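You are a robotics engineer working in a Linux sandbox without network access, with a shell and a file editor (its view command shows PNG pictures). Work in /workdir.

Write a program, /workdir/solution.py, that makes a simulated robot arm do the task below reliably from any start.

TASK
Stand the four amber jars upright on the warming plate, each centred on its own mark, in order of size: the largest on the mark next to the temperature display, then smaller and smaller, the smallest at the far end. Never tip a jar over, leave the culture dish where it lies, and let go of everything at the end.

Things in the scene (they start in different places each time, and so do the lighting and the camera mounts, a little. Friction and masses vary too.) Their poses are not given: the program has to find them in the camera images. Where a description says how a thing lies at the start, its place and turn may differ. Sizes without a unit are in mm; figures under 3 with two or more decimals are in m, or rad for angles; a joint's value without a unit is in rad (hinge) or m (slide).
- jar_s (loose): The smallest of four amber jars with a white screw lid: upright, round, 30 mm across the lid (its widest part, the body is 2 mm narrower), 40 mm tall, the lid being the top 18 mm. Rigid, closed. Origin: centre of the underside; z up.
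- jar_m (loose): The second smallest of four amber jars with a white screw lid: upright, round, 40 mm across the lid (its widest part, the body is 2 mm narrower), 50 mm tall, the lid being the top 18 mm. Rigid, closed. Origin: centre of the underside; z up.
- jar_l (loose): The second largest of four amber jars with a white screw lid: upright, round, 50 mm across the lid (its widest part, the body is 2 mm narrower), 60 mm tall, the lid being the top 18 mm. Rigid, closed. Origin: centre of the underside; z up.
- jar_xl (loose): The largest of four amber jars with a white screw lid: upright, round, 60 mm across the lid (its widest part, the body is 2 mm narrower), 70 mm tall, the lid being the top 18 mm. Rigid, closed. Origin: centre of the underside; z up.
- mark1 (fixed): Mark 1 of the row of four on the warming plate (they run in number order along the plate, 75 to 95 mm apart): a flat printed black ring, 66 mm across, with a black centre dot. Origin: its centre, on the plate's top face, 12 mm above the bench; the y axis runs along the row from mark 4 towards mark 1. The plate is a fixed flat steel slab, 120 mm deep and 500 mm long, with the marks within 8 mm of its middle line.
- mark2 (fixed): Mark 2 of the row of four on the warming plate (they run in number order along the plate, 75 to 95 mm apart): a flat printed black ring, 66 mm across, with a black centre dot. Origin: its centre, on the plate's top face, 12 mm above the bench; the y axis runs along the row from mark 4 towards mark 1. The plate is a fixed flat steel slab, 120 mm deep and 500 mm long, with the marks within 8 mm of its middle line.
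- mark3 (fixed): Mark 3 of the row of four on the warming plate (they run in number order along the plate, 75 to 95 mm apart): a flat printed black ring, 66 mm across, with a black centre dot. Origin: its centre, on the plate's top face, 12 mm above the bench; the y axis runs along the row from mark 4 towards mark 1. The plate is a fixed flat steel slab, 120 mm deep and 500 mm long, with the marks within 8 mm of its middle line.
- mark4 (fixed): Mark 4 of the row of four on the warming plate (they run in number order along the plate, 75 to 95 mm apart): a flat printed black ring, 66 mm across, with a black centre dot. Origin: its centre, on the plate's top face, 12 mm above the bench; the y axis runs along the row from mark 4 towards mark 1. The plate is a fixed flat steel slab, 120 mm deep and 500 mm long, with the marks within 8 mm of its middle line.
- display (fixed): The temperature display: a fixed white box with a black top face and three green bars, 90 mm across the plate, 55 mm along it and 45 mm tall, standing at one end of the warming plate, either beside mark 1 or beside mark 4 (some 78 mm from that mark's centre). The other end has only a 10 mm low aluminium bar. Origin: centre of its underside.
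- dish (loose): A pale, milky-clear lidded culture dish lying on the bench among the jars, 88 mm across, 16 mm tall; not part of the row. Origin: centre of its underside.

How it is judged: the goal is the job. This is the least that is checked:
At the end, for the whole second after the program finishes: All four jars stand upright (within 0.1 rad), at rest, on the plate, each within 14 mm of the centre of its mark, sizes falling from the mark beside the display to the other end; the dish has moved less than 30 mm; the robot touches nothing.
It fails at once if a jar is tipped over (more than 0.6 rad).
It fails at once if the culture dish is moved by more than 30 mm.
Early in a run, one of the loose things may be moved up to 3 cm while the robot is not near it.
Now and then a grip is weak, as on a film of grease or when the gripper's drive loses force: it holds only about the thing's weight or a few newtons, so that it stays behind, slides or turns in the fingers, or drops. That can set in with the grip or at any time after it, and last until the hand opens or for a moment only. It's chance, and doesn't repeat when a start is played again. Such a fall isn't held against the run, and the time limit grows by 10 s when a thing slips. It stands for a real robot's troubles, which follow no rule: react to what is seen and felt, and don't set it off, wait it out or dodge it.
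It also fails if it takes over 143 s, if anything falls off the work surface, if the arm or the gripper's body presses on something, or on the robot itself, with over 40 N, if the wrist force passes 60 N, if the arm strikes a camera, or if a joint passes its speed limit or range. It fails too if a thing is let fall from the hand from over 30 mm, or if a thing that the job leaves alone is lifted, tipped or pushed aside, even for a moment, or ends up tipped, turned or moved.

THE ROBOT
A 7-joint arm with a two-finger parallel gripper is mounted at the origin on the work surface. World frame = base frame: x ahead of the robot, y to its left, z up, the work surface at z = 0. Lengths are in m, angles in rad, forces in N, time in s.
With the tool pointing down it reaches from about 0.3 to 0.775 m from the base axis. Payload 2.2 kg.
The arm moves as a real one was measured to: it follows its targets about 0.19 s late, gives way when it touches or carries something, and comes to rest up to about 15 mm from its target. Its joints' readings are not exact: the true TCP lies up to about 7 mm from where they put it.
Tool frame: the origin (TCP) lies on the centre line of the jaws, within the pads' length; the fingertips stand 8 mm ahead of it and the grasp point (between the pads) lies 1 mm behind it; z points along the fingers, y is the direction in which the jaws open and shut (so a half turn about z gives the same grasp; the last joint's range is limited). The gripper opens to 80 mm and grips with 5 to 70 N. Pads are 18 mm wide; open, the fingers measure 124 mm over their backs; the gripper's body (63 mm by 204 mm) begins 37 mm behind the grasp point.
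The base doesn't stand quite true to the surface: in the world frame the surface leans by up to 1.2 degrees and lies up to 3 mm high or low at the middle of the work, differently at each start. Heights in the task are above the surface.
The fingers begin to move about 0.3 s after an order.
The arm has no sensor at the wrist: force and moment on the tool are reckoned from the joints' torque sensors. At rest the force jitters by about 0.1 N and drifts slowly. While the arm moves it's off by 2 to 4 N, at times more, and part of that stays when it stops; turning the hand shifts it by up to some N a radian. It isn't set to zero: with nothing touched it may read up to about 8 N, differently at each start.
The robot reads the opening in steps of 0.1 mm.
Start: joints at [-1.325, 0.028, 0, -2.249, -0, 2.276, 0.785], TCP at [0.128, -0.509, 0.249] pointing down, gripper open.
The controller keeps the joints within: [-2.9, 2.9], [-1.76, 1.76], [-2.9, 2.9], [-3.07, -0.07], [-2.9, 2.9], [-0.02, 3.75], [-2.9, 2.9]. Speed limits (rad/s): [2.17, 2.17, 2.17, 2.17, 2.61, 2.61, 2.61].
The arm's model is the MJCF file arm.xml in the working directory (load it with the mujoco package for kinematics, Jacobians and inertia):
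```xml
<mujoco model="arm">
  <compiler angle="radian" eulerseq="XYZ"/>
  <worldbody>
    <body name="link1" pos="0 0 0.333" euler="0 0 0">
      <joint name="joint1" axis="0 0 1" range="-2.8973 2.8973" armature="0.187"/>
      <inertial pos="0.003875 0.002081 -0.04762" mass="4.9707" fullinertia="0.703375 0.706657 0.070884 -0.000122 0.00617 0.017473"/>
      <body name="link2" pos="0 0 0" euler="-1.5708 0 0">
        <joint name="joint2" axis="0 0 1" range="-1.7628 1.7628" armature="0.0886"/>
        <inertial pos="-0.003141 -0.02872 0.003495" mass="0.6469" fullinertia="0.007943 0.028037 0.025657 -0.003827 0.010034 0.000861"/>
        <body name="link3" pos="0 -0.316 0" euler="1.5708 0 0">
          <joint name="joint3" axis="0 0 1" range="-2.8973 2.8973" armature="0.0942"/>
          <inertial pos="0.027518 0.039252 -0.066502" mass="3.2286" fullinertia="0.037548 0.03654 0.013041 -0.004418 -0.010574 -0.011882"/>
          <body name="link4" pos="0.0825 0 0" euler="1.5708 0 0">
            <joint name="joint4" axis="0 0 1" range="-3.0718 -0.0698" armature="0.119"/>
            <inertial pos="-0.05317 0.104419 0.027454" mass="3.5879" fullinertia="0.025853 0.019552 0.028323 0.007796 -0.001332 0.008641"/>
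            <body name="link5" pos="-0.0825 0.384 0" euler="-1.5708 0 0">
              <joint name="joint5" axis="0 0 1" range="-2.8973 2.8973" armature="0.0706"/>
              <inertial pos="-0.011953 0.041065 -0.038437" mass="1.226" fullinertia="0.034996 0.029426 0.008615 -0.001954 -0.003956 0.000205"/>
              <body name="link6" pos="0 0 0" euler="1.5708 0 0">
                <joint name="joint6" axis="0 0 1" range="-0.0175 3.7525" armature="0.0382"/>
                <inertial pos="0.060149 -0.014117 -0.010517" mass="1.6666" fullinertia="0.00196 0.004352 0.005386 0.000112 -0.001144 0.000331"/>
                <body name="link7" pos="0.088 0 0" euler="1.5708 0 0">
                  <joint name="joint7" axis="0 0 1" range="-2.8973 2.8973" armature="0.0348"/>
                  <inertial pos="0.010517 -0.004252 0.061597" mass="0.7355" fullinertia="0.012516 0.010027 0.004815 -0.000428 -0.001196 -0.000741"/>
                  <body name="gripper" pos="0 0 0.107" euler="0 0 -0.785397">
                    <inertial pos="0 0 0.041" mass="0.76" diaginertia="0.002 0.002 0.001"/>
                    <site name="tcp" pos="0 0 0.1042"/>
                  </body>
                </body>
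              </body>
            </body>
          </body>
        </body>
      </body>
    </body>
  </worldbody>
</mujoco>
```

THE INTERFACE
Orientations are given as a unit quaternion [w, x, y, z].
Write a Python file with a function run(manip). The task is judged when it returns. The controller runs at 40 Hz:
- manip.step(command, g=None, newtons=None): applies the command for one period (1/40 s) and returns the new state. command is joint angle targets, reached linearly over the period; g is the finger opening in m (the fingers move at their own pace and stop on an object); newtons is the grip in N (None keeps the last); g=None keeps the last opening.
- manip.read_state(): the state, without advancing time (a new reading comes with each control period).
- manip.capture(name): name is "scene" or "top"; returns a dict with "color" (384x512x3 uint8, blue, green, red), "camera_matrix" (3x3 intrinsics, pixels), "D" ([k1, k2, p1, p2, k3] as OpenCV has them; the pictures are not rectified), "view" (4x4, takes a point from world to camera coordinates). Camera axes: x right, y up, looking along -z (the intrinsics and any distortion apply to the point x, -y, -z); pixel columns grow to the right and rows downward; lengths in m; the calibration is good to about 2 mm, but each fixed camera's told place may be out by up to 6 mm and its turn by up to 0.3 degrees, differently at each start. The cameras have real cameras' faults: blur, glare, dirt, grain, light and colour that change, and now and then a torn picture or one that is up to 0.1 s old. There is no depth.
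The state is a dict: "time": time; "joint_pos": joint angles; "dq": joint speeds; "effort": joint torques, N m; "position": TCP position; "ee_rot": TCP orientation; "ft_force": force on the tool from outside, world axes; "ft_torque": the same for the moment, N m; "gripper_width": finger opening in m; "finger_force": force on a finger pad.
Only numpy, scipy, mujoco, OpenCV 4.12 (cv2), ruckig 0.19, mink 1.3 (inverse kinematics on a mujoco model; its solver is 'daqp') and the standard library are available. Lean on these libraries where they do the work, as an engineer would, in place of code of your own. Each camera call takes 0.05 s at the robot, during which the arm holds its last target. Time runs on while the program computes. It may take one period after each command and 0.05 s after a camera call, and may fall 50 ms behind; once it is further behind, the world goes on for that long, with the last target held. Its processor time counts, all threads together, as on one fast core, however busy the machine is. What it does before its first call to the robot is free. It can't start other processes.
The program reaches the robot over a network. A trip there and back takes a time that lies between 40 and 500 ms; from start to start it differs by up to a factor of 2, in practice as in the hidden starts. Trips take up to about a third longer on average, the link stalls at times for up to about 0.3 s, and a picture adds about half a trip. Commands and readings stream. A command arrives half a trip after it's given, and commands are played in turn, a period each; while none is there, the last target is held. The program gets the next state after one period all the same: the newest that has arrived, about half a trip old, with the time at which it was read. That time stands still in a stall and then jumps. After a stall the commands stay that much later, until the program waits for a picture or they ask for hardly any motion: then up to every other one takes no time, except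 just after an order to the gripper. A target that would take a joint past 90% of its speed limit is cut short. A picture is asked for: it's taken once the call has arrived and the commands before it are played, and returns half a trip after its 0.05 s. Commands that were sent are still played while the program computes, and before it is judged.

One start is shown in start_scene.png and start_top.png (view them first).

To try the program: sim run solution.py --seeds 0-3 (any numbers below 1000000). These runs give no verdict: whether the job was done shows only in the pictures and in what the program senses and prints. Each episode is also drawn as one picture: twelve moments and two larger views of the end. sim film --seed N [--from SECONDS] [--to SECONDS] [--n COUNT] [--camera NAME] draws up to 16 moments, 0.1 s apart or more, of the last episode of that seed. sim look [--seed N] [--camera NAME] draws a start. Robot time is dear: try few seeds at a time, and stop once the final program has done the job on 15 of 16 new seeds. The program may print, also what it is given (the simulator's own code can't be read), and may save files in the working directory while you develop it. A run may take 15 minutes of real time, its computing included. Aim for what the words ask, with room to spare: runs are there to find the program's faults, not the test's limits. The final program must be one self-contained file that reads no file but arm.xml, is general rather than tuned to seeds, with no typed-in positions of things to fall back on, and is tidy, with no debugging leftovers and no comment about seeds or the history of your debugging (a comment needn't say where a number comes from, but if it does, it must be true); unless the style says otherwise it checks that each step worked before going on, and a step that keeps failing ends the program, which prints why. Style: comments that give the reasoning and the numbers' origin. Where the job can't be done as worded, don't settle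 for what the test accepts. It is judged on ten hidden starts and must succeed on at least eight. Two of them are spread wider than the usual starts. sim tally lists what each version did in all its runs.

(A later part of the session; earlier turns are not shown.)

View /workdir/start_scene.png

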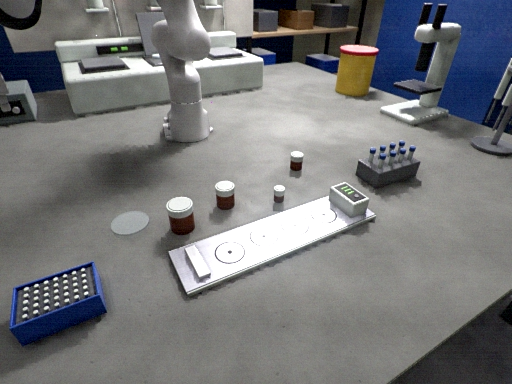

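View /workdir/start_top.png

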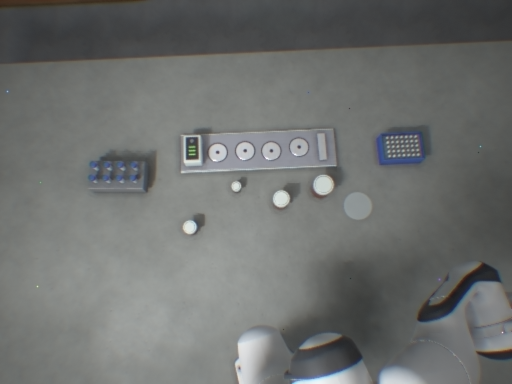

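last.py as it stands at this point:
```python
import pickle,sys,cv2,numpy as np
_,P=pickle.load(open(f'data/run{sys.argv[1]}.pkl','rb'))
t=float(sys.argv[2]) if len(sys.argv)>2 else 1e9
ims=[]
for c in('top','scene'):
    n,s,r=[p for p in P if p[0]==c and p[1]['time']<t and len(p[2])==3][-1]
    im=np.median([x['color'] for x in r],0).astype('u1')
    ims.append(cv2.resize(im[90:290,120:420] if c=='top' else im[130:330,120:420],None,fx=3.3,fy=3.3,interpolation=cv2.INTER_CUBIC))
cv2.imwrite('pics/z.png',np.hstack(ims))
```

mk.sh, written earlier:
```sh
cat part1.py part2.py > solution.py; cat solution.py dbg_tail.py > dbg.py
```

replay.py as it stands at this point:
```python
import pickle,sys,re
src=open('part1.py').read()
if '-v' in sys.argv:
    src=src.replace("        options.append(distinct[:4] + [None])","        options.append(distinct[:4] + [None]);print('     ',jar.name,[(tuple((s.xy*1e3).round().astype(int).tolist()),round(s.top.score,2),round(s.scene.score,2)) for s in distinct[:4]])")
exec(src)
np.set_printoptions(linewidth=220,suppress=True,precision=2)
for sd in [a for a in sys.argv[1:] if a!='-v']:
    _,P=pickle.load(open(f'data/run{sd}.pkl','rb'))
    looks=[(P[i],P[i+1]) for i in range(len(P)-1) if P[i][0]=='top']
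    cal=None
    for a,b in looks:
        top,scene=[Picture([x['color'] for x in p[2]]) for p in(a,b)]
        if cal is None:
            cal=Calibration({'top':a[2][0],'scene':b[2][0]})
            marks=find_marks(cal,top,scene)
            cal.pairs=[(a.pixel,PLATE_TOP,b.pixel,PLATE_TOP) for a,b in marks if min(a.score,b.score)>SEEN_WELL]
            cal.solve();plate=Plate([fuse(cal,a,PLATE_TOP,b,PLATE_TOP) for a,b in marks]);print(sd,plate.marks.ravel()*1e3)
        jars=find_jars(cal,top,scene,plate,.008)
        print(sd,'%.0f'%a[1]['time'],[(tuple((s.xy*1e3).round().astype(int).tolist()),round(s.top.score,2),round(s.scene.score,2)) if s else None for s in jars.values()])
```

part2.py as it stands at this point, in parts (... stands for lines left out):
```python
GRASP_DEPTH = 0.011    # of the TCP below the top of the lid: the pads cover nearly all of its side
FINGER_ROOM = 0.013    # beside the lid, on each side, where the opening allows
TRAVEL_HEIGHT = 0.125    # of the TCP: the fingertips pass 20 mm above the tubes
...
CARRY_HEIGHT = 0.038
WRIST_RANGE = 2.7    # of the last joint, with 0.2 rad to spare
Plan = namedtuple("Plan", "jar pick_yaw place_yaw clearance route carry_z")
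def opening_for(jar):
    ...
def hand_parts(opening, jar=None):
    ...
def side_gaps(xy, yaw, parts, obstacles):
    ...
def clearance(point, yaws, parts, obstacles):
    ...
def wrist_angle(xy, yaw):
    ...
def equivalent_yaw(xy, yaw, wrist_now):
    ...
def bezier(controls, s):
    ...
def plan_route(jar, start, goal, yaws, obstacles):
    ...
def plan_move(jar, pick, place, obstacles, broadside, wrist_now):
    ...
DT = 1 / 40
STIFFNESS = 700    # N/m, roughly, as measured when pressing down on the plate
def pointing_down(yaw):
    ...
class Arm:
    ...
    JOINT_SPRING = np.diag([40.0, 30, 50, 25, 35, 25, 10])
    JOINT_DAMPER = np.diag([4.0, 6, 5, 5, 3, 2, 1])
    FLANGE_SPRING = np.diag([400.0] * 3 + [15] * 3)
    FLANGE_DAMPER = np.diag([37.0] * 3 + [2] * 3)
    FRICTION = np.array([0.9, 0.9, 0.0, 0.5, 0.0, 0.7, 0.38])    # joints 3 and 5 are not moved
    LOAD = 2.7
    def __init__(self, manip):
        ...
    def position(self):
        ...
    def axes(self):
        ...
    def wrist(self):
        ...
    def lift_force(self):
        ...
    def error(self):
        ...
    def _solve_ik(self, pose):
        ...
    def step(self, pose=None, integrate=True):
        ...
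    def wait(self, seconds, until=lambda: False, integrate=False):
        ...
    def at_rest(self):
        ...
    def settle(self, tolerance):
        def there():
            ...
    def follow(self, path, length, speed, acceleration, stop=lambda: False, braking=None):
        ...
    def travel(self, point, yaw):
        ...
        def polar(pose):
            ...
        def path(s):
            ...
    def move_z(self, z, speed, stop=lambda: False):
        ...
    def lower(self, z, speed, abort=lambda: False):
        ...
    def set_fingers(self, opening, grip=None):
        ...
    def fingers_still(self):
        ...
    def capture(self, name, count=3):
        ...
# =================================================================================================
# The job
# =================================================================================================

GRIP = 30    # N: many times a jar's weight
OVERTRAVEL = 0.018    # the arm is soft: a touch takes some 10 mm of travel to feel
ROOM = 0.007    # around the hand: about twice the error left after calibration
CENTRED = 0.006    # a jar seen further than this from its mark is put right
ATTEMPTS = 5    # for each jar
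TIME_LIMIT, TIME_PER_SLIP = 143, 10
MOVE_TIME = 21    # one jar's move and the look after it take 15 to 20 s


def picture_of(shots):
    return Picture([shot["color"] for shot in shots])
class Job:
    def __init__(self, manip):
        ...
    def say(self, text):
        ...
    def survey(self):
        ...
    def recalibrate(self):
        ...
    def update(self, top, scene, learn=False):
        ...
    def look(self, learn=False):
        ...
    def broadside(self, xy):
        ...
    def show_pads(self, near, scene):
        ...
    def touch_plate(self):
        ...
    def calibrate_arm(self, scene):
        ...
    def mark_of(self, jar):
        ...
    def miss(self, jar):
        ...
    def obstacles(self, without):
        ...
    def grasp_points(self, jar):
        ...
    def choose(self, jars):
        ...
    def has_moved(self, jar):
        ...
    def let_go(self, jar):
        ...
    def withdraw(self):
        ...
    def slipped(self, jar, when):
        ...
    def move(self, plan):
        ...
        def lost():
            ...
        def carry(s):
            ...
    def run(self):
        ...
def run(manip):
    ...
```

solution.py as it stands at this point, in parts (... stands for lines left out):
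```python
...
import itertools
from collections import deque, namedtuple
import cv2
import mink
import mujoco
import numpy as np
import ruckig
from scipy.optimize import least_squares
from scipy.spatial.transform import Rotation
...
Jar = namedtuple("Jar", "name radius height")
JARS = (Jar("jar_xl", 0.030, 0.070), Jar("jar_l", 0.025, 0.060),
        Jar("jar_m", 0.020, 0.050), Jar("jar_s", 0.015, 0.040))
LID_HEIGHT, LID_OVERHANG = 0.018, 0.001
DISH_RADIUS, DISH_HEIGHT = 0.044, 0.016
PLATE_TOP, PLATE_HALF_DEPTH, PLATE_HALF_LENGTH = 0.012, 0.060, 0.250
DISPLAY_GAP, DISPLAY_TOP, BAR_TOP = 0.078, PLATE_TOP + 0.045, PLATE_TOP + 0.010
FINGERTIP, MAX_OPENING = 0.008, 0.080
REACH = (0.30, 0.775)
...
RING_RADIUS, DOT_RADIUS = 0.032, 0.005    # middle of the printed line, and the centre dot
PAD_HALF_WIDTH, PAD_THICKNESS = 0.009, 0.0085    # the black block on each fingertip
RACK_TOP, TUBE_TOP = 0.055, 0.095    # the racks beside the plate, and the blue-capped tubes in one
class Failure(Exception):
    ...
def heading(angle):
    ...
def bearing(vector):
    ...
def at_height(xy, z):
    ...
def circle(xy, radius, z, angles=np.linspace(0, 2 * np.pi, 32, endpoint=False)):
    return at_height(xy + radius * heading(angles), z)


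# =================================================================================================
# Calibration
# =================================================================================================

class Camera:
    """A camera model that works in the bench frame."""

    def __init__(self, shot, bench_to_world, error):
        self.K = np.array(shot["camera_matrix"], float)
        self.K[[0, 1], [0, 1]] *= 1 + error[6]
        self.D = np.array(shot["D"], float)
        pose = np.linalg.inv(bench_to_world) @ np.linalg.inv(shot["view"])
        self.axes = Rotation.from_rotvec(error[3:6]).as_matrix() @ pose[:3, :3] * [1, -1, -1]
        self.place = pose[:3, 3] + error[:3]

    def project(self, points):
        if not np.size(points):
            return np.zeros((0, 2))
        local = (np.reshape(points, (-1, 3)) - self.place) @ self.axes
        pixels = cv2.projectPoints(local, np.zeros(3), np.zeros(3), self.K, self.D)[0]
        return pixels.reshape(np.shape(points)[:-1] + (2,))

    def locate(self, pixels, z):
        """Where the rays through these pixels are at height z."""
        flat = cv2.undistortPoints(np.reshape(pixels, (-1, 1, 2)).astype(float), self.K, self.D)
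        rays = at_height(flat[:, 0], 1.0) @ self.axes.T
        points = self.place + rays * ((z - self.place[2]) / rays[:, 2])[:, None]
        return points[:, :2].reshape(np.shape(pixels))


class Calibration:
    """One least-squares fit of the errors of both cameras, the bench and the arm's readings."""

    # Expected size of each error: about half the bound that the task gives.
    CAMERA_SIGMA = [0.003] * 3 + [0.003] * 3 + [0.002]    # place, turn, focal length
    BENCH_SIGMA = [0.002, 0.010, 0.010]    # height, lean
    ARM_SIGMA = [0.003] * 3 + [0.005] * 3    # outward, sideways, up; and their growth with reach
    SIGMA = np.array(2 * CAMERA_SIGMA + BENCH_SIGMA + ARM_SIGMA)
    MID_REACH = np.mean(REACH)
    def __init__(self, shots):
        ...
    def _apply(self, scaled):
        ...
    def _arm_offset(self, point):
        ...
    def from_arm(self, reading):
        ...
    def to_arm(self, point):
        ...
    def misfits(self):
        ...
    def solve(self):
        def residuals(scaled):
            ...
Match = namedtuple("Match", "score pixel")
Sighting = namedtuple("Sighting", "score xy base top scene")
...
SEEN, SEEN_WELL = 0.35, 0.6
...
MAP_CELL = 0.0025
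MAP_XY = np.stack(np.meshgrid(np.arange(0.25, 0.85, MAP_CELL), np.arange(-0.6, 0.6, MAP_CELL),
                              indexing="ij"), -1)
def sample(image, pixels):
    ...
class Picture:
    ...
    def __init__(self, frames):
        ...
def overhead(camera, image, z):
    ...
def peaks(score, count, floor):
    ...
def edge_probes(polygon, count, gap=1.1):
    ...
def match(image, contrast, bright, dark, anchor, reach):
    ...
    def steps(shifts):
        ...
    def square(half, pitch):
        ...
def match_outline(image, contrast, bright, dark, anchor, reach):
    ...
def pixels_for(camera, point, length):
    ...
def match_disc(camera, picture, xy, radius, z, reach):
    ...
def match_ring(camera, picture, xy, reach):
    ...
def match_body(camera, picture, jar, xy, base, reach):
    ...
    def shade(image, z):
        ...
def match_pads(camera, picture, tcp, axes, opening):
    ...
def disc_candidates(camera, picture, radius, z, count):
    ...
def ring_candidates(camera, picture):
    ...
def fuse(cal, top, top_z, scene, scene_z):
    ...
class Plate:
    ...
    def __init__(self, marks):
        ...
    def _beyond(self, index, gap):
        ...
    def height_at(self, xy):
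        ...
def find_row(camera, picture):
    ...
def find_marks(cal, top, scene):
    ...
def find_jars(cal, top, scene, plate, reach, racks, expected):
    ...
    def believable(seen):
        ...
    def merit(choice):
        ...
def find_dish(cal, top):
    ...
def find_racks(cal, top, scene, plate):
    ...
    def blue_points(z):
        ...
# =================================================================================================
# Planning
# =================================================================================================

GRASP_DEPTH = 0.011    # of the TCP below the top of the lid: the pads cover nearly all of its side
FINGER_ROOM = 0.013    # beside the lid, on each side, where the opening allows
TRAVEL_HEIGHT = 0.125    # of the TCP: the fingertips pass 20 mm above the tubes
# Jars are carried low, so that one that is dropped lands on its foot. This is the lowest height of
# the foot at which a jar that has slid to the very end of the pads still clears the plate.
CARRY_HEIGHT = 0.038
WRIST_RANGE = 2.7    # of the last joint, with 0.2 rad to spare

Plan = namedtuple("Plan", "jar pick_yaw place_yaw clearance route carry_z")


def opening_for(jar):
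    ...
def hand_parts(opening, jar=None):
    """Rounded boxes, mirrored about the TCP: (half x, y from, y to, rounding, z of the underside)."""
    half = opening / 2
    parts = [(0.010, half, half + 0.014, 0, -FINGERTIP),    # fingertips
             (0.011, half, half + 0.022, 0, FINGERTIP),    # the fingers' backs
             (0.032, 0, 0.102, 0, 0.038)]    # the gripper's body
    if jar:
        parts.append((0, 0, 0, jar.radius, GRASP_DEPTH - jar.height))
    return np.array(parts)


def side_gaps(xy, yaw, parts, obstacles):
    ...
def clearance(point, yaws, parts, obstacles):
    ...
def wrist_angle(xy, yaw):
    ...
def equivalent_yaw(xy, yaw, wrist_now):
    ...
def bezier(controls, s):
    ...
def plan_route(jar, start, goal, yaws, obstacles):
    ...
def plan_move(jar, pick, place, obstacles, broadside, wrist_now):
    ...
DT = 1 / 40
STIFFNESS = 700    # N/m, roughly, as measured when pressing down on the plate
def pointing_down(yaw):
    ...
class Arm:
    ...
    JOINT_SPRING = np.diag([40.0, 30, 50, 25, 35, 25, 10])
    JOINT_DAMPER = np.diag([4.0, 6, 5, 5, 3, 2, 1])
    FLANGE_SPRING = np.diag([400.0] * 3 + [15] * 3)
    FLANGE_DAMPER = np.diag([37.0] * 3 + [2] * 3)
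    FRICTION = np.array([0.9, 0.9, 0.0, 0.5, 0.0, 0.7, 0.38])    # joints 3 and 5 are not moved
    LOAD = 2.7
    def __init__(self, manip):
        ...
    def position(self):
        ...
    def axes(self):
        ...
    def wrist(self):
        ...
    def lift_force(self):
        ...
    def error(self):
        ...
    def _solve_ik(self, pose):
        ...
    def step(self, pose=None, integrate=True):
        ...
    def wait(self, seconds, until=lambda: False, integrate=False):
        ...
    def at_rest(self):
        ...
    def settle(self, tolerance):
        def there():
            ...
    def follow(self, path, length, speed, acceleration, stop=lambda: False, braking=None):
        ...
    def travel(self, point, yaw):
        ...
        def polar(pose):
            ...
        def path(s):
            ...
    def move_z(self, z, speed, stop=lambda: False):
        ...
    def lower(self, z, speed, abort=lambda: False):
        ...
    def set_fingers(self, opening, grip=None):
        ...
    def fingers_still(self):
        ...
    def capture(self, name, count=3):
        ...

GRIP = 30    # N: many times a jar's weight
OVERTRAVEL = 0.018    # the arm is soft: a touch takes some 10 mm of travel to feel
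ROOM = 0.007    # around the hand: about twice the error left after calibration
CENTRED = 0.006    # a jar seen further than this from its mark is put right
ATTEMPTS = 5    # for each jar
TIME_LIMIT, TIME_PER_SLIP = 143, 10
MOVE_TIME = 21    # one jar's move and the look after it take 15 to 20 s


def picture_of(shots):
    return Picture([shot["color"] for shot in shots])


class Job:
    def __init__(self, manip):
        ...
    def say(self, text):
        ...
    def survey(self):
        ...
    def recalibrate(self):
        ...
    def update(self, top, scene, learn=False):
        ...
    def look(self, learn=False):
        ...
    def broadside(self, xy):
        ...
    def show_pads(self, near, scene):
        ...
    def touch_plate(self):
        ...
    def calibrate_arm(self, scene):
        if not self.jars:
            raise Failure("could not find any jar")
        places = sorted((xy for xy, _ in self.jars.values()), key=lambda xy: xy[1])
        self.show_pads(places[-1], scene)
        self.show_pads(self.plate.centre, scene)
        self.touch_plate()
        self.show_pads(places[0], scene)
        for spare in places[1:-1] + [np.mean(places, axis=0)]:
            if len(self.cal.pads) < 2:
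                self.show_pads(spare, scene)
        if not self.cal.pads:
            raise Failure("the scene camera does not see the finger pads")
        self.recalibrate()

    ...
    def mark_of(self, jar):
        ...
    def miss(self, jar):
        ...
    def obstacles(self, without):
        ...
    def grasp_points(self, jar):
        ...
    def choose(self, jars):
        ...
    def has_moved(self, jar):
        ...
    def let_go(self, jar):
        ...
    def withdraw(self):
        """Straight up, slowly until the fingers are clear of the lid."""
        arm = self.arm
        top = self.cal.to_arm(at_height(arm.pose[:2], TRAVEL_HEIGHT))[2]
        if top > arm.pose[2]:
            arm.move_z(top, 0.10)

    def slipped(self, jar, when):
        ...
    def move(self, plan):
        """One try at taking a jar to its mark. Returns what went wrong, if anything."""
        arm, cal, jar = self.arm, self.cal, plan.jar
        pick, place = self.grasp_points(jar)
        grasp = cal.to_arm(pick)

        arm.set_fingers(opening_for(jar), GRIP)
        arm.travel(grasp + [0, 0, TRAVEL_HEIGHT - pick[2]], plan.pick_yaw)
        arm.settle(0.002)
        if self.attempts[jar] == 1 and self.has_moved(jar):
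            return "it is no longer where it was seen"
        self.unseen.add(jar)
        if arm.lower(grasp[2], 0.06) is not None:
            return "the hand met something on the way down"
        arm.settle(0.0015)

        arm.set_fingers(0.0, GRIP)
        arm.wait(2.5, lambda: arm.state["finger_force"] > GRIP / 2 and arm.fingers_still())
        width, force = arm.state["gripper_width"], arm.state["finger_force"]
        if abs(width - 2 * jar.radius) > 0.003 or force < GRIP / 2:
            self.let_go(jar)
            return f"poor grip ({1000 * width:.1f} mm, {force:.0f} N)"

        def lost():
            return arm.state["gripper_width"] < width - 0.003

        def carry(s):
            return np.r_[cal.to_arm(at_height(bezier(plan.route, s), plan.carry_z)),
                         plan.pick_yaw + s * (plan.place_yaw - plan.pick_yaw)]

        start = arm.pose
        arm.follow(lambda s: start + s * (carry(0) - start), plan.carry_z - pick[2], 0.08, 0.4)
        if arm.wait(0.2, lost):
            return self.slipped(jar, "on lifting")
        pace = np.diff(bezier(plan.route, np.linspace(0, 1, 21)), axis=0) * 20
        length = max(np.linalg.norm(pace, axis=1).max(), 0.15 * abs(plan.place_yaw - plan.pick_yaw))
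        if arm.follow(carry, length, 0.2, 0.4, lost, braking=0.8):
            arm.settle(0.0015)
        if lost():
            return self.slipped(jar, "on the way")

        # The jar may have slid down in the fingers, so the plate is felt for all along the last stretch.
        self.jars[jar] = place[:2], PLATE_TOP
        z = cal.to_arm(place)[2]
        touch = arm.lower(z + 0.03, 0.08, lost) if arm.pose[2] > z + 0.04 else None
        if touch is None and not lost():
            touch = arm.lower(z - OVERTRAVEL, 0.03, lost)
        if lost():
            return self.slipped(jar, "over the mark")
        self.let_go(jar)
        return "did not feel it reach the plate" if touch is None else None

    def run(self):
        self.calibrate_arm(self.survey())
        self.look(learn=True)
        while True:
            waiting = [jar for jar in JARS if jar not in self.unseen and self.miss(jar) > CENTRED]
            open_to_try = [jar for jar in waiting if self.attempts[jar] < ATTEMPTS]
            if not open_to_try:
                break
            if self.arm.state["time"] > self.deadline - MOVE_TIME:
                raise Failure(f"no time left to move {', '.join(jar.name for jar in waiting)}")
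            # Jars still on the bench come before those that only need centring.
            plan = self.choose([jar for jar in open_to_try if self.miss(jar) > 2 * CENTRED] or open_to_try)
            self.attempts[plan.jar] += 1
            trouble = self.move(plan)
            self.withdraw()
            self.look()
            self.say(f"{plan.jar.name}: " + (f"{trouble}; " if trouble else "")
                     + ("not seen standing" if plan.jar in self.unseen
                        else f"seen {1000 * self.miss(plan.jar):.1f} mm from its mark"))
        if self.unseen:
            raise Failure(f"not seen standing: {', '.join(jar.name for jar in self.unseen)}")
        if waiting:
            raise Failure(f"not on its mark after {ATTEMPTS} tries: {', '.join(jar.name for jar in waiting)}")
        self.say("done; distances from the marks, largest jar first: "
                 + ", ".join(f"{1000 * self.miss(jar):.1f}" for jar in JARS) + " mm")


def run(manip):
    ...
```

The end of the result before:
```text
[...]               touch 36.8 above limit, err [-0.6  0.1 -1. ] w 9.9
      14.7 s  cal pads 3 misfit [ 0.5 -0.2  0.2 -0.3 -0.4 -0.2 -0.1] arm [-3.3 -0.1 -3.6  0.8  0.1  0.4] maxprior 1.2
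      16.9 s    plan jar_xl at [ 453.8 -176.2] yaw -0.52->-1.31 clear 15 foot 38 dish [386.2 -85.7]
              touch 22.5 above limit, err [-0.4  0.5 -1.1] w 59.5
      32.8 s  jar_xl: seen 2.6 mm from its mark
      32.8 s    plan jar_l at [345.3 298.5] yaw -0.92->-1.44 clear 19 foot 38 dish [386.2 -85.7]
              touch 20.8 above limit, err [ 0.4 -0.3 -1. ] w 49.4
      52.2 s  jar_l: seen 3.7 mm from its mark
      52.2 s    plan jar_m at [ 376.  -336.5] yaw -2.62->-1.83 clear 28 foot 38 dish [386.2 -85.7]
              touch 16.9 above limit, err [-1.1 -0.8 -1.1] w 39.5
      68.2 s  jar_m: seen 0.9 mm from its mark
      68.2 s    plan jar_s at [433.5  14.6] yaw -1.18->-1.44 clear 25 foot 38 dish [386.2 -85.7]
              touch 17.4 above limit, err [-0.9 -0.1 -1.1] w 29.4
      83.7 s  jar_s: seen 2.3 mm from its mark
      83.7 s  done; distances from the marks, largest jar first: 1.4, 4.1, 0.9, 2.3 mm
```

```bash
cd /workdir; cat > weak.py <<'E'
import pickle,sys,numpy as np
for sd in sys.argv[1:]:
    log,_=pickle.load(open(f'data/run{sd}.pkl','rb'))
    held=False;ev=[];grips=0
    for s,p,tr,e,o in log:
        if o>0: held=False
        elif s['finger_force']>25 and not held: held=True;grips+=1
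        elif held and s['finger_force']<25 and s['gripper_width']>.02: ev.append((round(s['time'],1),round(s['finger_force'],1)))
    print(sd,'grips',grips,'weak',sorted(dict(ev).items()))
E
python weak.py 0 3 6 11 12 100 101 102 103 104 105 106 107; python last.py 105; python - <<'E'
import pickle,numpy as np,sys
sys.argv=['x']
exec(open('/workdir/solution.py').read())
np.set_printoptions(linewidth=200,suppress=True,precision=1)
for sd in (0,3,11,12,101,102,103,104,105,106,107):
    _,P=pickle.load(open(f'/workdir/data/run{sd}.pkl','rb'))
    L=[(P[i][2],P[i+1][2]) for i in range(len(P)-1) if P[i][0]=='top']
    class FA:
        def capture(s,n): return L[0][n=='scene']
    j=Job.__new__(Job);j.arm=FA();j.jars={};j.unseen=set(JARS);j.dish=None;j.survey()
    top,scene=map(picture_of,L[-1]);c=j.cal
    f=find_jars(c,top,scene,j.plate,.008,j.racks,{})
    print(sd,*[f"T{(c.top.locate(s.top.pixel,.012+k.height)-c.top.locate(m[0].pixel,.012))*1e3} S{(c.scene.locate(s.scene.pixel,.012)-c.scene.locate(m[1].pixel,.012))*1e3} |" for (k,s),m in zip(f.items(),j.mark_matches)])
E
```

View /workdir/pics/z.png

```text
0 grips 4 weak []
3 grips 4 weak []
6 grips 4 weak []
11 grips 4 weak [(56.3, 10.9), (56.4, 7.2), (56.5, 7.1), (56.6, 7.1), (56.7, 7.1), (56.8, 7.1), (56.9, 7.1), (57.0, 7.1), (57.1, 7.1), (57.2, 7.1), (57.3, 7.1), (57.4, 7.1), (57.5, 7.1), (57.6, 7.1), (57.7, 7.1), (57.8, 7.1), (57.9, 7.1), (58.0, 7.1), (58.1, 7.1), (58.2, 7.1), (58.3, 7.1), (58.4, 7.1), (58.5, 7.1), (58.6, 7.1), (58.7, 7.1), (58.8, 7.1), (58.9, 7.1), (59.0, 7.1), (59.1, 7.1), (59.2, 7.1), (59.3, 7.1), (59.4, 7.1), (59.5, 7.1), (59.6, 7.1), (59.7, 7.1), (59.8, 7.1), (59.9, 7.1), (60.0, 7.1), (60.1, 7.1), (60.2, 7.1), (60.3, 7.1), (60.4, 7.1), (60.5, 7.1), (60.6, 7.1), (60.7, 7.1), (60.8, 7.1), (60.9, 7.1), (61.0, 7.1), (61.1, 7.1), (61.2, 7.1), (61.3, 7.1), (61.4, 7.1), (61.5, 7.1), (61.6, 7.1), (61.7, 7.1), (61.8, 7.1), (61.9, 7.1), (62.0, 7.1), (62.1, 7.1), (62.2, 7.1)]
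12 grips 4 weak []
100 grips 4 weak [(76.2, 20.7), (76.3, 17.1), (76.4, 17.1), (76.5, 17.1), (76.6, 17.1), (76.7, 17.1), (76.8, 17.1), (76.9, 17.1), (77.1, 17.1), (77.2, 17.1), (77.3, 17.1), (77.4, 17.1), (77.5, 17.1), (77.6, 17.1), (77.7, 17.1), (77.8, 17.1), (77.9, 17.1), (78.0, 17.1), (78.1, 17.1), (78.2, 17.1), (78.3, 17.1), (78.4, 17.1), (78.5, 17.1), (78.6, 17.1), (78.7, 17.1), (78.8, 17.1), (78.9, 17.1), (79.0, 17.1), (79.1, 17.1), (79.2, 17.1), (79.3, 17.1), (79.4, 17.1), (79.5, 17.1), (79.6, 17.1), (79.7, 17.1), (79.8, 17.1), (79.9, 17.1), (80.0, 17.1), (80.1, 17.1), (80.2, 17.1), (80.3, 17.1), (80.4, 17.1), (80.5, 17.1), (80.6, 17.1), (80.7, 17.1), (80.8, 17.1), (80.9, 17.1), (81.0, 17.1), (81.1, 17.1), (81.2, 17.1), (81.3, 17.1), (81.4, 17.1), (81.5, 17.1), (81.6, 17.1), (81.7, 17.1), (81.8, 17.1), (81.9, 17.1), (82.0, 17.1), (82.1, 17.1), (82.2, 17.1), (82.3, 17.1), (82.4, 17.1), (82.5, 17.1), (82.6, 17.1)]
101 grips 4 weak [(62.2, 7.3), (62.3, 6.0)]
102 grips 5 weak [(23.2, 10.6), (23.3, 9.6), (23.4, 9.6), (23.5, 9.6), (23.6, 9.6), (23.7, 9.6), (23.8, 0.0), (23.9, 0.0), (24.0, 0.0)]
103 grips 4 weak []
104 grips 4 weak []
105 grips 4 weak [(62.5, 22.5), (62.6, 6.5), (62.7, 6.4)]
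106 grips 5 weak [(24.1, 12.6), (24.2, 4.3), (24.3, 4.3), (24.4, 4.3), (24.5, 4.3), (24.6, 4.3), (24.7, 0.0), (24.8, 0.0), (24.9, 0.0), (90.5, 5.3), (90.6, 1.7)]
107 grips 4 weak [(24.0, 17.7), (40.2, 8.4)]
0 T[-1.6 -0.6] S[ 2.7 -2. ] | T[-0.4  1.3] S[0.3 1.4] | T[-1.3  0.3] S[ 1.2 -1.6] | T[-0.8  3.2] S[0.5 1. ] |
3 T[-0.1  0.9] S[3.  0.9] | T[-0.8 -0.3] S[-1.   0.8] | T[2.2 1.3] S[4.  2.2] | T[  2.6 -11.7] S[ 3.4 -1.1] |
11 T[-6.2  2.2] S[0.1 1.1] | T[-4.8  3.9] S[ 0.7 -0.5] | T[-4.4  0.9] S[1.4 0.3] | T[-1.2  1.4] S[ 1.5 -0.2] |
12 T[-2.4  1.1] S[4.1 3.3] | T[-1.6  1.4] S[-0.4  0.4] | T[-2.  -2.8] S[ 0.8 -1.6] | T[-0.4 -2.7] S[ 3.1 -0.5] |
101 T[-5.6 -0.3] S[0.6 1.4] | T[-4.1  2.5] S[0.  1.9] | T[-4.   1.7] S[1.3 0.6] | T[-2.3  2.2] S[-0.6  1.1] |
102 T[-0.8 -1.2] S[2.4 3.4] | T[0.1 1.4] S[1.2 0.4] | T[-1.3  0.9] S[1.3 0.3] | T[0.1 2.1] S[1.8 0.8] |
103 T[-2.7  1.1] S[ 3.2 -1.9] | T[-2.   1.9] S[-0.   2.4] | T[-1.1  0.5] S[1.2 1.2] | T[-1.   0.6] S[1.2 1.1] |
104 T[-0.1  1.5] S[4.6 2.6] | T[-0.8  0.3] S[1.5 0.1] | T[-1.6  0.2] S[1.9 0.6] | T[-1.8 -3.6] S[-0.1 -1.6] |
105 T[5.4 5.8] S[ 2.6 -4.1] | T[4.9 4.9] S[2.1 1.8] | T[-1.4 -0.6] S[ 2.4 -0.6] | T[-2.3 -2.1] S[1. 0.] |
106 T[ 0.2 -1.1] S[ 3.4 -2.8] | T[-0.6  0. ] S[1.1 0.1] | T[-2.   2.8] S[1.2 1.8] | T[-2.3  3.2] S[0.2 1.8] |
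107 T[-3.5  2.2] S[ 3.6 -0.2] | T[-3.5  4.1] S[-1.   3.5] | T[-1.   1.3] S[ 1.6 -1.4] | T[1.1 2. ] S[2.3 0.9] |
```

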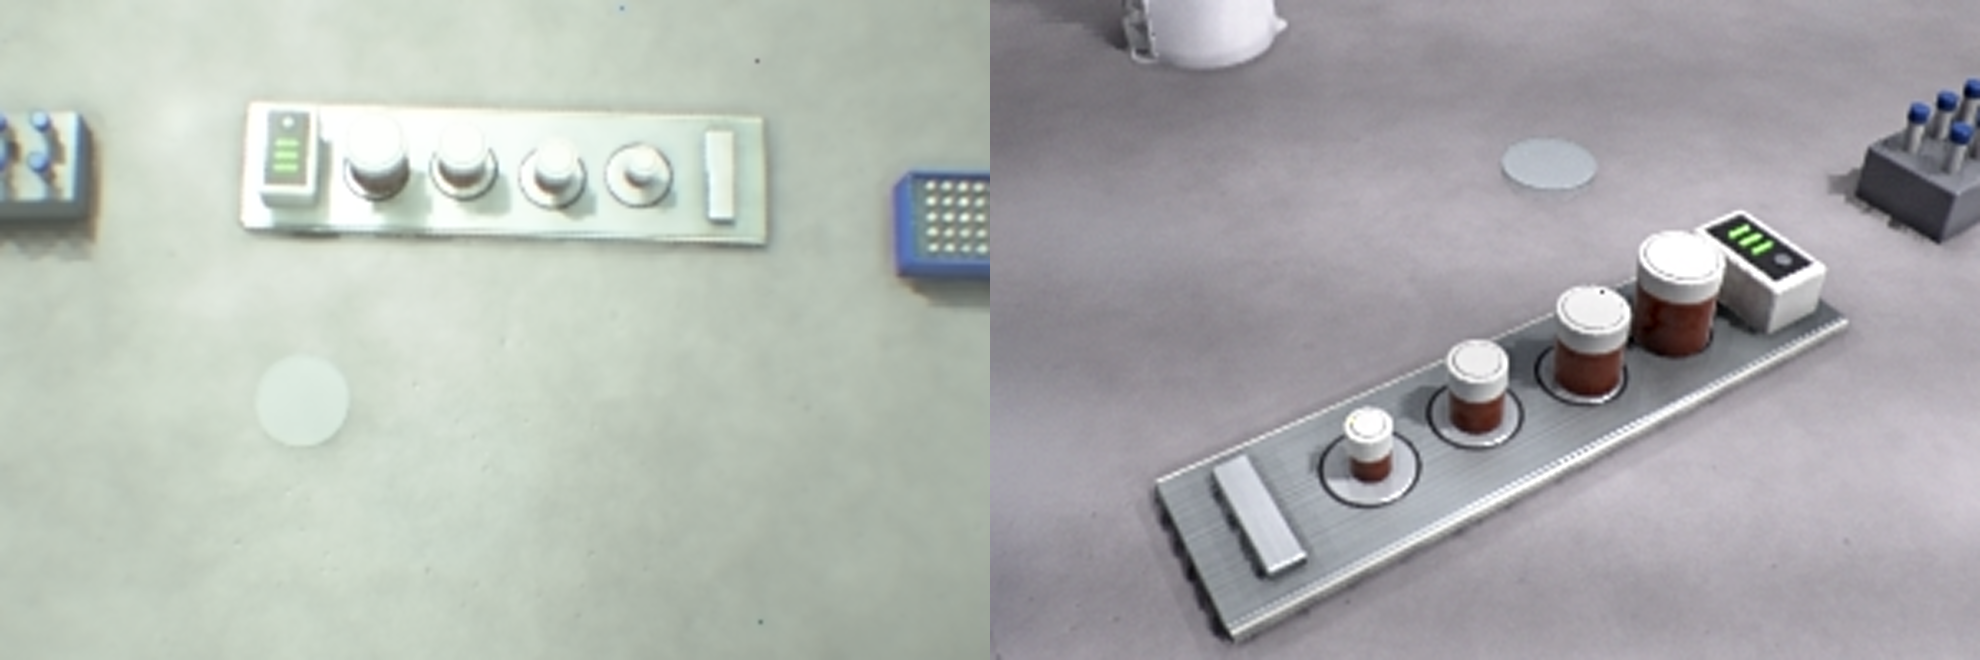

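```bash
cd /workdir; python - <<'E'
s=open('part2.py').read()
s=s.replace('''CENTRED = 0.006    # a jar seen further than this from its mark is put right
''','''# A jar seen further than this from its mark is put right. On the shiny plate the cameras can misjudge
# it by 5 mm, so correcting less would as likely make it worse.
CENTRED = 0.007
''')
open('part2.py','w').write(s)
E
sh mk.sh; cat dbg.py > drop.py; cat >> drop.py <<'E'
_mv=Job.move;_st=Arm.step;_S={'job':None,'n':0,'done':set()}
def _move(self,plan):
    _S.update(job=self,jar=plan.jar);return _mv(self,plan)
def _step(self,pose=None,integrate=True):
    j=_S['job']
    if j and self.opening==0 and _S['jar'] in (JARS[0],JARS[3]) and _S['jar'] not in _S['done'] and self.state['finger_force']>20 and abs((self.pose[:2]-j.plate.centre)@j.plate.across)<.03:
        _S['done'].add(_S['jar']);_S['n']=6;print('inject',self.state['time'])
    if _S['n']:
        _S['n']-=1;self.opening=2*_S['jar'].radius+.004 if _S['n'] else 0.0
    _st(self,pose,integrate)
Job.move=_move;Arm.step=_step
E
sim run drop.py --seeds 1; mv data/r1????????*.pkl data/run1.pkl
```

```text
seed 1: ran (122.14 s, 2.22 s of it while the program computed)
  peaks (forces smoothed over 0.04 s; joint_speed as a share of its limit): {'wrist_N': 7.26, 'joint_speed': 0.5}
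  printed:
              touch 36.6 above limit, err [-0.7  0.1 -1.1] w 9.9
      15.1 s  cal pads 3 misfit [ 0.3 -0.5 -0.   0.4 -0.2  0.2  0.2] arm [-3.5  1.5 -2.4 -0.   1.   0.5] maxprior 1.3
      17.8 s    plan jar_xl at [ 498.2 -183.5] yaw -0.52->-1.31 clear 15 foot 38 dish [475.  260.6]
      28.5 s  jar_xl: it slipped out of the fingers on lifting; seen 353.8 mm from its mark
      28.5 s    plan jar_xl at [ 500.4 -180.7] yaw -0.52->-1.31 clear 15 foot 38 dish [475.  260.6]
    inject 37.975
      42.8 s  jar_xl: it slipped out of the fingers on the way; seen 24.6 mm from its mark
      42.8 s    plan jar_xl at [621.1 134. ] yaw -1.31->-1.31 clear 15 foot 38 dish [475.  260.6]
              touch 18.6 above limit, err [ 0.1 -0.2 -1.1] w 59.5
      58.9 s  jar_xl: seen 1.7 mm from its mark
      58.9 s    plan jar_l at [ 396.6 -182.3] yaw -0.79->-1.31 clear 25 foot 38 dish [475.  260.6]
              touch 15.1 above limit, err [-1.6 -1.1 -1.1] w 49.4
      76.4 s  jar_l: seen 1.3 mm from its mark
      76.4 s    plan jar_m at [393.4 193.4] yaw -0.13->-1.44 clear 19 foot 38 dish [475.  260.6]
              touch 19.3 above limit, err [-1.9 -0.4 -1.1] w 39.5
      93.1 s  jar_m: seen 3.1 mm from its mark
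      93.1 s    plan jar_s at [521.3 -68.5] yaw -0.92->-0.92 clear 26 foot 38 dish [475.  260.6]
    inject 101.5583
     106.4 s  jar_s: it slipped out of the fingers over the mark; seen 13.4 mm from its mark
     106.4 s    plan jar_s at [ 663.9 -103.5] yaw -1.18->-1.18 clear 25 foot 38 dish [475.  260.6]
              touch 19.0 above limit, err [-1.5  1.1 -1.1] w 29.4
     120.5 s  jar_s: seen 2.3 mm from its mark
     120.5 s  done; distances from the marks, largest jar first: 1.2, 1.3, 3.2, 2.3 mm
    {'jar_xl': array([-1. , -0.7]), 'jar_l': array([-0.6, -1.1]), 'jar_m': array([-0.7,  3.1]), 'jar_s': array([-0.6, -2.2])}
seed 1 drawn, picture: /workdir/pics/film_34_1.png
1 run
```

```bash
cd /workdir; python - <<'E'
s=open('part2.py').read()
s=s.replace('''# Jars are carried low, so that one that is dropped lands on its foot. This is the lowest height of
# the foot at which a jar that has slid to the very end of the pads still clears the plate.
''','''# Jars are carried low, so that one that is dropped lands on its foot. The foot's height is the
# plate's 12 mm, plus the 19 mm that a jar can slide before it leaves the pads, plus 7 mm to spare.
''')
s=s.replace('''    half = opening / 2
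    parts''','''    # The task's sizes, rounded up; the fingertips' 14 mm thickness is read off the pictures.
    half = opening / 2
    parts''')
s=s.replace("take 15 to 20 s","take up to about 20 s")
s=s.replace('''        self.look(learn=True)
        while True:''','''        self.look(learn=True)
        dish_before = self.dish
        while True:''')
s=s.replace('''        self.say("done; distances''','''        if dish_before is not None:
            self.say(f"dish seen {1000 * np.linalg.norm(self.dish - dish_before):.1f} mm from where it lay")
        self.say("done; distances''')
s=s.replace('''        arm = self.arm
        top = self.cal.to_arm(at_height(arm.pose[:2], TRAVEL_HEIGHT))[2]
        if top > arm.pose[2]:
            arm.move_z(top, 0.10)''','''        arm = self.arm
        top = self.cal.to_arm(at_height(arm.pose[:2], TRAVEL_HEIGHT))[2]
        if top > arm.pose[2]:
            arm.move_z(top, 0.10)''').replace('"""Straight up, slowly until the fingers are clear of the lid."""','"""Straight up, so that the fingers are clear of the lid before the arm swings away."""')
s=s.replace('''        if self.attempts[jar] == 1 and self.has_moved(jar):''','''        # Checked on the first try only, so that a misleading picture cannot use up all the tries.
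        if self.attempts[jar] == 1 and self.has_moved(jar):''')
s=s.replace('''        self.show_pads(places[-1], scene)
''','''        # The pads are shown at both ends of the jars' spread and over the plate.
        self.show_pads(places[-1], scene)
''')
s=s.replace('''        pace = np.diff(''','''        # The curve is run through at an even rate, scaled so that its fastest part is at 0.2 m/s.
        pace = np.diff(''')
open('part2.py','w').write(s)
s=open('part1.py').read()
s=s.replace("# Expected size of each error: about half the bound that the task gives.","# Expected size of each error: about half the task's bound where it gives one, else an estimate.")
open('part1.py','w').write(s)
E
sh mk.sh; wc solution.py; awk 'length>115' solution.py; sed -n '/^class Job/,$p' solution.py
```

```text
 1103  6616 54870 solution.py
                                     * np.interp(shade(picture.amber, middle), [0.01, 0.06], [0.6, 1])), found.pixel)
class Job:
    def __init__(self, manip):
        self.arm = Arm(manip)
        # At the start the arm hides nothing from either camera, so it goes back there to look.
        self.lookout = self.arm.position
        self.cal = self.mark_matches = self.plate = self.racks = self.dish = None
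        self.jars = {}    # jar: (xy, height of its foot), as last seen or left
        self.unseen = set(JARS)    # jars not seen since the start, or since they were handled
        self.attempts = dict.fromkeys(JARS, 0)
        self.deadline = TIME_LIMIT

    def say(self, text):
        print(f"{self.arm.state['time']:6.1f} s  {text}")

    # ---- Looking ----

    def survey(self):
        """Find the fixed things, and bring the two cameras into agreement."""
        for _ in range(4):
            shots = {name: self.arm.capture(name) for name in ("top", "scene")}
            top, scene = picture_of(shots["top"]), picture_of(shots["scene"])
            cal = self.cal = Calibration({name: frames[0] for name, frames in shots.items()})
            self.mark_matches = find_marks(cal, top, scene)
            if self.mark_matches:
                break
            self.arm.wait(1.0)    # the light may change
        else:
            raise Failure("could not find the four marks and the display")
        cal.pairs += [(a.pixel, PLATE_TOP, b.pixel, PLATE_TOP) for a, b in self.mark_matches
                      if min(a.score, b.score) > SEEN_WELL]
        self.recalibrate()
        self.update(top, scene, learn=True)
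        return scene

    def recalibrate(self):
        self.cal.solve()
        self.plate = Plate([fuse(self.cal, a, PLATE_TOP, b, PLATE_TOP) for a, b in self.mark_matches])

    def update(self, top, scene, learn=False):
        """Find the loose things. With `learn`, the jars also refine the calibration."""
        cal = self.cal
        self.racks = find_racks(cal, top, scene, self.plate)
        # The search is wider while the cameras have not yet been matched up.
        reach = 0.008 if len(cal.pairs) >= 2 else 0.025
        found = find_jars(cal, top, scene, self.plate, reach, self.racks, self.jars)
        found = {jar: seen for jar, seen in found.items() if seen}
        if learn:
            cal.pairs += [(s.top.pixel, s.base + jar.height, s.scene.pixel, s.base)
                          for jar, s in found.items() if min(s.top.score, s.scene.score) > SEEN_WELL]
            self.recalibrate()
        for jar, seen in found.items():
            self.jars[jar] = fuse(cal, seen.top, seen.base + jar.height, seen.scene, seen.base), seen.base
            self.unseen.discard(jar)
        dish = find_dish(cal, top)
        self.dish = self.dish if dish is None else dish

    def look(self, learn=False):
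        """Swing the arm out of the way and find the loose things again."""
        self.arm.travel(self.lookout, bearing(self.lookout[:2]) + np.pi / 4 - self.arm.wrist)
        for _ in range(3):
            self.update(picture_of(self.arm.capture("top")), picture_of(self.arm.capture("scene")), learn)
            if not self.unseen:
                break
            learn = False

    # ---- Tying the arm to the cameras ----

    def broadside(self, xy):
        """The yaw at which the hand shows its side to the scene camera."""
        return bearing(self.cal.scene.place[:2] - xy)

    def show_pads(self, near, scene):
        """Hold the open fingers near this place and note where the scene camera sees them."""
        arm, cal = self.arm, self.cal
        # The pads are measured best against plain, bright bench.
        spots = near + 0.02 * np.array(list(itertools.product(range(-3, 4), repeat=2)))
        spots = spots[np.abs(np.linalg.norm(spots, axis=1) - cal.MID_REACH) < 0.2]
        across = (MAX_OPENING + PAD_THICKNESS) / 2 * heading(self.broadside(spots) + np.pi / 2)
        behind = cal.scene.project(at_height([spots - across, spots + across], TRAVEL_HEIGHT))
        darkest, brightest = (f(scene.grey, np.ones((15, 15))) for f in (cv2.erode, cv2.dilate))
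        clutter = sample((brightest - darkest) / brightest.clip(0.1), behind).sum(0)
        xy = spots[np.argmin(clutter + 3 * np.linalg.norm(spots - near, axis=1))]

        arm.travel(cal.to_arm(at_height(xy, TRAVEL_HEIGHT)), equivalent_yaw(xy, self.broadside(xy), arm.wrist))
        arm.wait(2.0, lambda: arm.at_rest() and arm.fingers_still())
        picture = picture_of(arm.capture("scene"))
        pads = match_pads(cal.scene, picture, cal.from_arm(arm.position), arm.axes, arm.state["gripper_width"])
        if pads.score > SEEN_WELL:
            cal.pads.append((arm.position, pads.pixel))

    def touch_plate(self):
        """Feel the plate's height, which fixes the one direction the scene camera cannot tell."""
        arm, cal, xy = self.arm, self.cal, self.plate.centre
        # Lengthwise over the middle of the plate, the gripper's body is clear of jars and display.
        yaw = equivalent_yaw(xy, bearing(self.plate.across), arm.wrist)
        x, y, z = cal.to_arm(at_height(xy, PLATE_TOP + FINGERTIP))
        arm.set_fingers(0.01)
        arm.travel([x, y, z + TRAVEL_HEIGHT - 0.02], yaw)
        # So far the height is known to about 15 mm.
        touch = arm.lower(z + 0.022, 0.10)
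        if touch is None:
            touch = arm.lower(z - 0.015 - OVERTRAVEL, 0.02)
        arm.set_fingers(MAX_OPENING)
        arm.move_z(z + TRAVEL_HEIGHT - 0.02, 0.15)
        if touch is None or abs(touch[2] - z) > 0.02:
            raise Failure("did not feel the plate where the cameras put it")
        cal.touches.append((touch, PLATE_TOP + FINGERTIP))

    def calibrate_arm(self, scene):
        if not self.jars:
            raise Failure("could not find any jar")
        places = sorted((xy for xy, _ in self.jars.values()), key=lambda xy: xy[1])
        # The pads are shown at both ends of the jars' spread and over the plate.
        self.show_pads(places[-1], scene)
        self.show_pads(self.plate.centre, scene)
        self.touch_plate()
        self.show_pads(places[0], scene)
        for spare in places[1:-1] + [np.mean(places, axis=0)]:
            if len(self.cal.pads) < 2:
                self.show_pads(spare, scene)
        if not self.cal.pads:
            raise Failure("the scene camera does not see the finger pads")
        self.recalibrate()

    # ---- Moving a jar ----

    def mark_of(self, jar):
        return self.plate.marks[JARS.index(jar)]

    def miss(self, jar):
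        return np.linalg.norm(self.jars[jar][0] - self.mark_of(jar))

    def obstacles(self, without):
        """Everything but one jar, as upright cylinders (x, y, radius, top)."""
        plate = self.plate
        found = [(*xy, jar.radius, base + jar.height) for jar, (xy, base) in self.jars.items() if jar != without]
        if self.dish is not None:
            found.append((*self.dish, DISH_RADIUS, DISH_HEIGHT))
        for u in np.linspace(-0.035, 0.035, 6):
            found += [(*plate.display + u * plate.across + v * plate.along, 0.016, DISPLAY_TOP)
                      for v in (-0.017, 0, 0.017)]
            found.append((*plate.bar + u * plate.across, 0.02, BAR_TOP))
        return np.vstack([found, self.racks])

    def grasp_points(self, jar):
        xy, base = self.jars[jar]
        above_foot = jar.height - GRASP_DEPTH
        return at_height(xy, base + above_foot), at_height(self.mark_of(jar), PLATE_TOP + above_foot)

    def choose(self, jars):
        """The plan for the next jar: the largest that has room and, if any has, a low route."""
        # Largest first, because the gripper's body then passes above all the jars that are left.
        plans = []
        for jar in jars:
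            pick, place = self.grasp_points(jar)
            plan = plan_move(jar, pick, place, self.obstacles(jar), self.broadside(pick[:2]), self.arm.wrist)
            if plan.clearance > ROOM and plan.carry_z + GRASP_DEPTH - jar.height < CARRY_HEIGHT + 0.001:
                return plan
            plans.append(plan)
        best = max(plans, key=lambda plan: min(plan.clearance, ROOM))
        # Racks and display are drawn a little too large, so a small overlap is worth a guarded try.
        if best.clearance < -0.008:
            raise Failure(f"no room for the hand to move {best.jar.name}")
        return best

    def has_moved(self, jar):
        """Whether the scene camera now clearly sees the jar away from where it was found."""
        xy, base = self.jars[jar]
        camera, scene = self.cal.scene, picture_of(self.arm.capture("scene", 1))
        there, anywhere = (match_body(camera, scene, jar, xy, base, reach) for reach in (0.002, 0.03))
        now = camera.locate(anywhere.pixel, base)
        is_other = any(np.linalg.norm(now - other) < k.radius for k, (other, _) in self.jars.items() if k != jar)
        return (anywhere.score > max(SEEN_WELL, there.score + 0.15) and not is_other
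                and np.linalg.norm(now - xy) > 0.005)

    def let_go(self, jar):
        arm, opening = self.arm, opening_for(jar)
        arm.set_fingers(opening, GRIP)
        if not arm.wait(3.0, lambda: arm.state["gripper_width"] > opening - 0.002):
            raise Failure("the gripper does not open")

    def withdraw(self):
        """Straight up, so that the fingers are clear of the lid before the arm swings away."""
        arm = self.arm
        top = self.cal.to_arm(at_height(arm.pose[:2], TRAVEL_HEIGHT))[2]
        if top > arm.pose[2]:
            arm.move_z(top, 0.10)

    def slipped(self, jar, when):
        """Note that the jar has left the fingers; it will be somewhere under the hand."""
        xy = self.cal.from_arm(self.arm.position)[:2]
        self.jars[jar] = xy, self.plate.height_at(xy)
        self.deadline += TIME_PER_SLIP
        return f"it slipped out of the fingers {when}"

    def move(self, plan):
        """One try at taking a jar to its mark. Returns what went wrong, if anything."""
        arm, cal, jar = self.arm, self.cal, plan.jar
        pick, place = self.grasp_points(jar)
        grasp = cal.to_arm(pick)

        arm.set_fingers(opening_for(jar), GRIP)
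        arm.travel(grasp + [0, 0, TRAVEL_HEIGHT - pick[2]], plan.pick_yaw)
        arm.settle(0.002)
        # Checked on the first try only, so that a misleading picture cannot use up all the tries.
        if self.attempts[jar] == 1 and self.has_moved(jar):
            return "it is no longer where it was seen"
        self.unseen.add(jar)
        if arm.lower(grasp[2], 0.06) is not None:
            return "the hand met something on the way down"
        arm.settle(0.0015)

        arm.set_fingers(0.0, GRIP)
        arm.wait(2.5, lambda: arm.state["finger_force"] > GRIP / 2 and arm.fingers_still())
        width, force = arm.state["gripper_width"], arm.state["finger_force"]
        if abs(width - 2 * jar.radius) > 0.003 or force < GRIP / 2:
            self.let_go(jar)
            return f"poor grip ({1000 * width:.1f} mm, {force:.0f} N)"

        def lost():
            return arm.state["gripper_width"] < width - 0.003

        def carry(s):
            return np.r_[cal.to_arm(at_height(bezier(plan.route, s), plan.carry_z)),
                         plan.pick_yaw + s * (plan.place_yaw - plan.pick_yaw)]

        start = arm.pose
        arm.follow(lambda s: start + s * (carry(0) - start), plan.carry_z - pick[2], 0.08, 0.4)
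        if arm.wait(0.2, lost):
            return self.slipped(jar, "on lifting")
        # The curve is run through at an even rate, scaled so that its fastest part is at 0.2 m/s.
        pace = np.diff(bezier(plan.route, np.linspace(0, 1, 21)), axis=0) * 20
        length = max(np.linalg.norm(pace, axis=1).max(), 0.15 * abs(plan.place_yaw - plan.pick_yaw))
        if arm.follow(carry, length, 0.2, 0.4, lost, braking=0.8):
            arm.settle(0.0015)
        if lost():
            return self.slipped(jar, "on the way")

        # The jar may have slid down in the fingers, so the plate is felt for all along the last stretch.
        self.jars[jar] = place[:2], PLATE_TOP
        z = cal.to_arm(place)[2]
        touch = arm.lower(z + 0.03, 0.08, lost) if arm.pose[2] > z + 0.04 else None
        if touch is None and not lost():
            touch = arm.lower(z - OVERTRAVEL, 0.03, lost)
        if lost():
            return self.slipped(jar, "over the mark")
        self.let_go(jar)
        return "did not feel it reach the plate" if touch is None else None

    def run(self):
        self.calibrate_arm(self.survey())
        self.look(learn=True)
        dish_before = self.dish
        while True:
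            waiting = [jar for jar in JARS if jar not in self.unseen and self.miss(jar) > CENTRED]
            open_to_try = [jar for jar in waiting if self.attempts[jar] < ATTEMPTS]
            if not open_to_try:
                break
            if self.arm.state["time"] > self.deadline - MOVE_TIME:
                raise Failure(f"no time left to move {', '.join(jar.name for jar in waiting)}")
            # Jars still on the bench come before those that only need centring.
            plan = self.choose([jar for jar in open_to_try if self.miss(jar) > 2 * CENTRED] or open_to_try)
            self.attempts[plan.jar] += 1
            trouble = self.move(plan)
            self.withdraw()
            self.look()
            self.say(f"{plan.jar.name}: " + (f"{trouble}; " if trouble else "")
                     + ("not seen standing" if plan.jar in self.unseen
                        else f"seen {1000 * self.miss(plan.jar):.1f} mm from its mark"))
        if self.unseen:
            raise Failure(f"not seen standing: {', '.join(jar.name for jar in self.unseen)}")
        if waiting:
            raise Failure(f"not on its mark after {ATTEMPTS} tries: {', '.join(jar.name for jar in waiting)}")
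        if dish_before is not None:
            self.say(f"dish seen {1000 * np.linalg.norm(self.dish - dish_before):.1f} mm from where it lay")
        self.say("done; distances from the marks, largest jar first: "
                 + ", ".join(f"{1000 * self.miss(jar):.1f}" for jar in JARS) + " mm")


def run(manip):
    job = Job(manip)
    try:
        job.run()
    except Failure as reason:
        job.say(f"stopped: {reason}")
```

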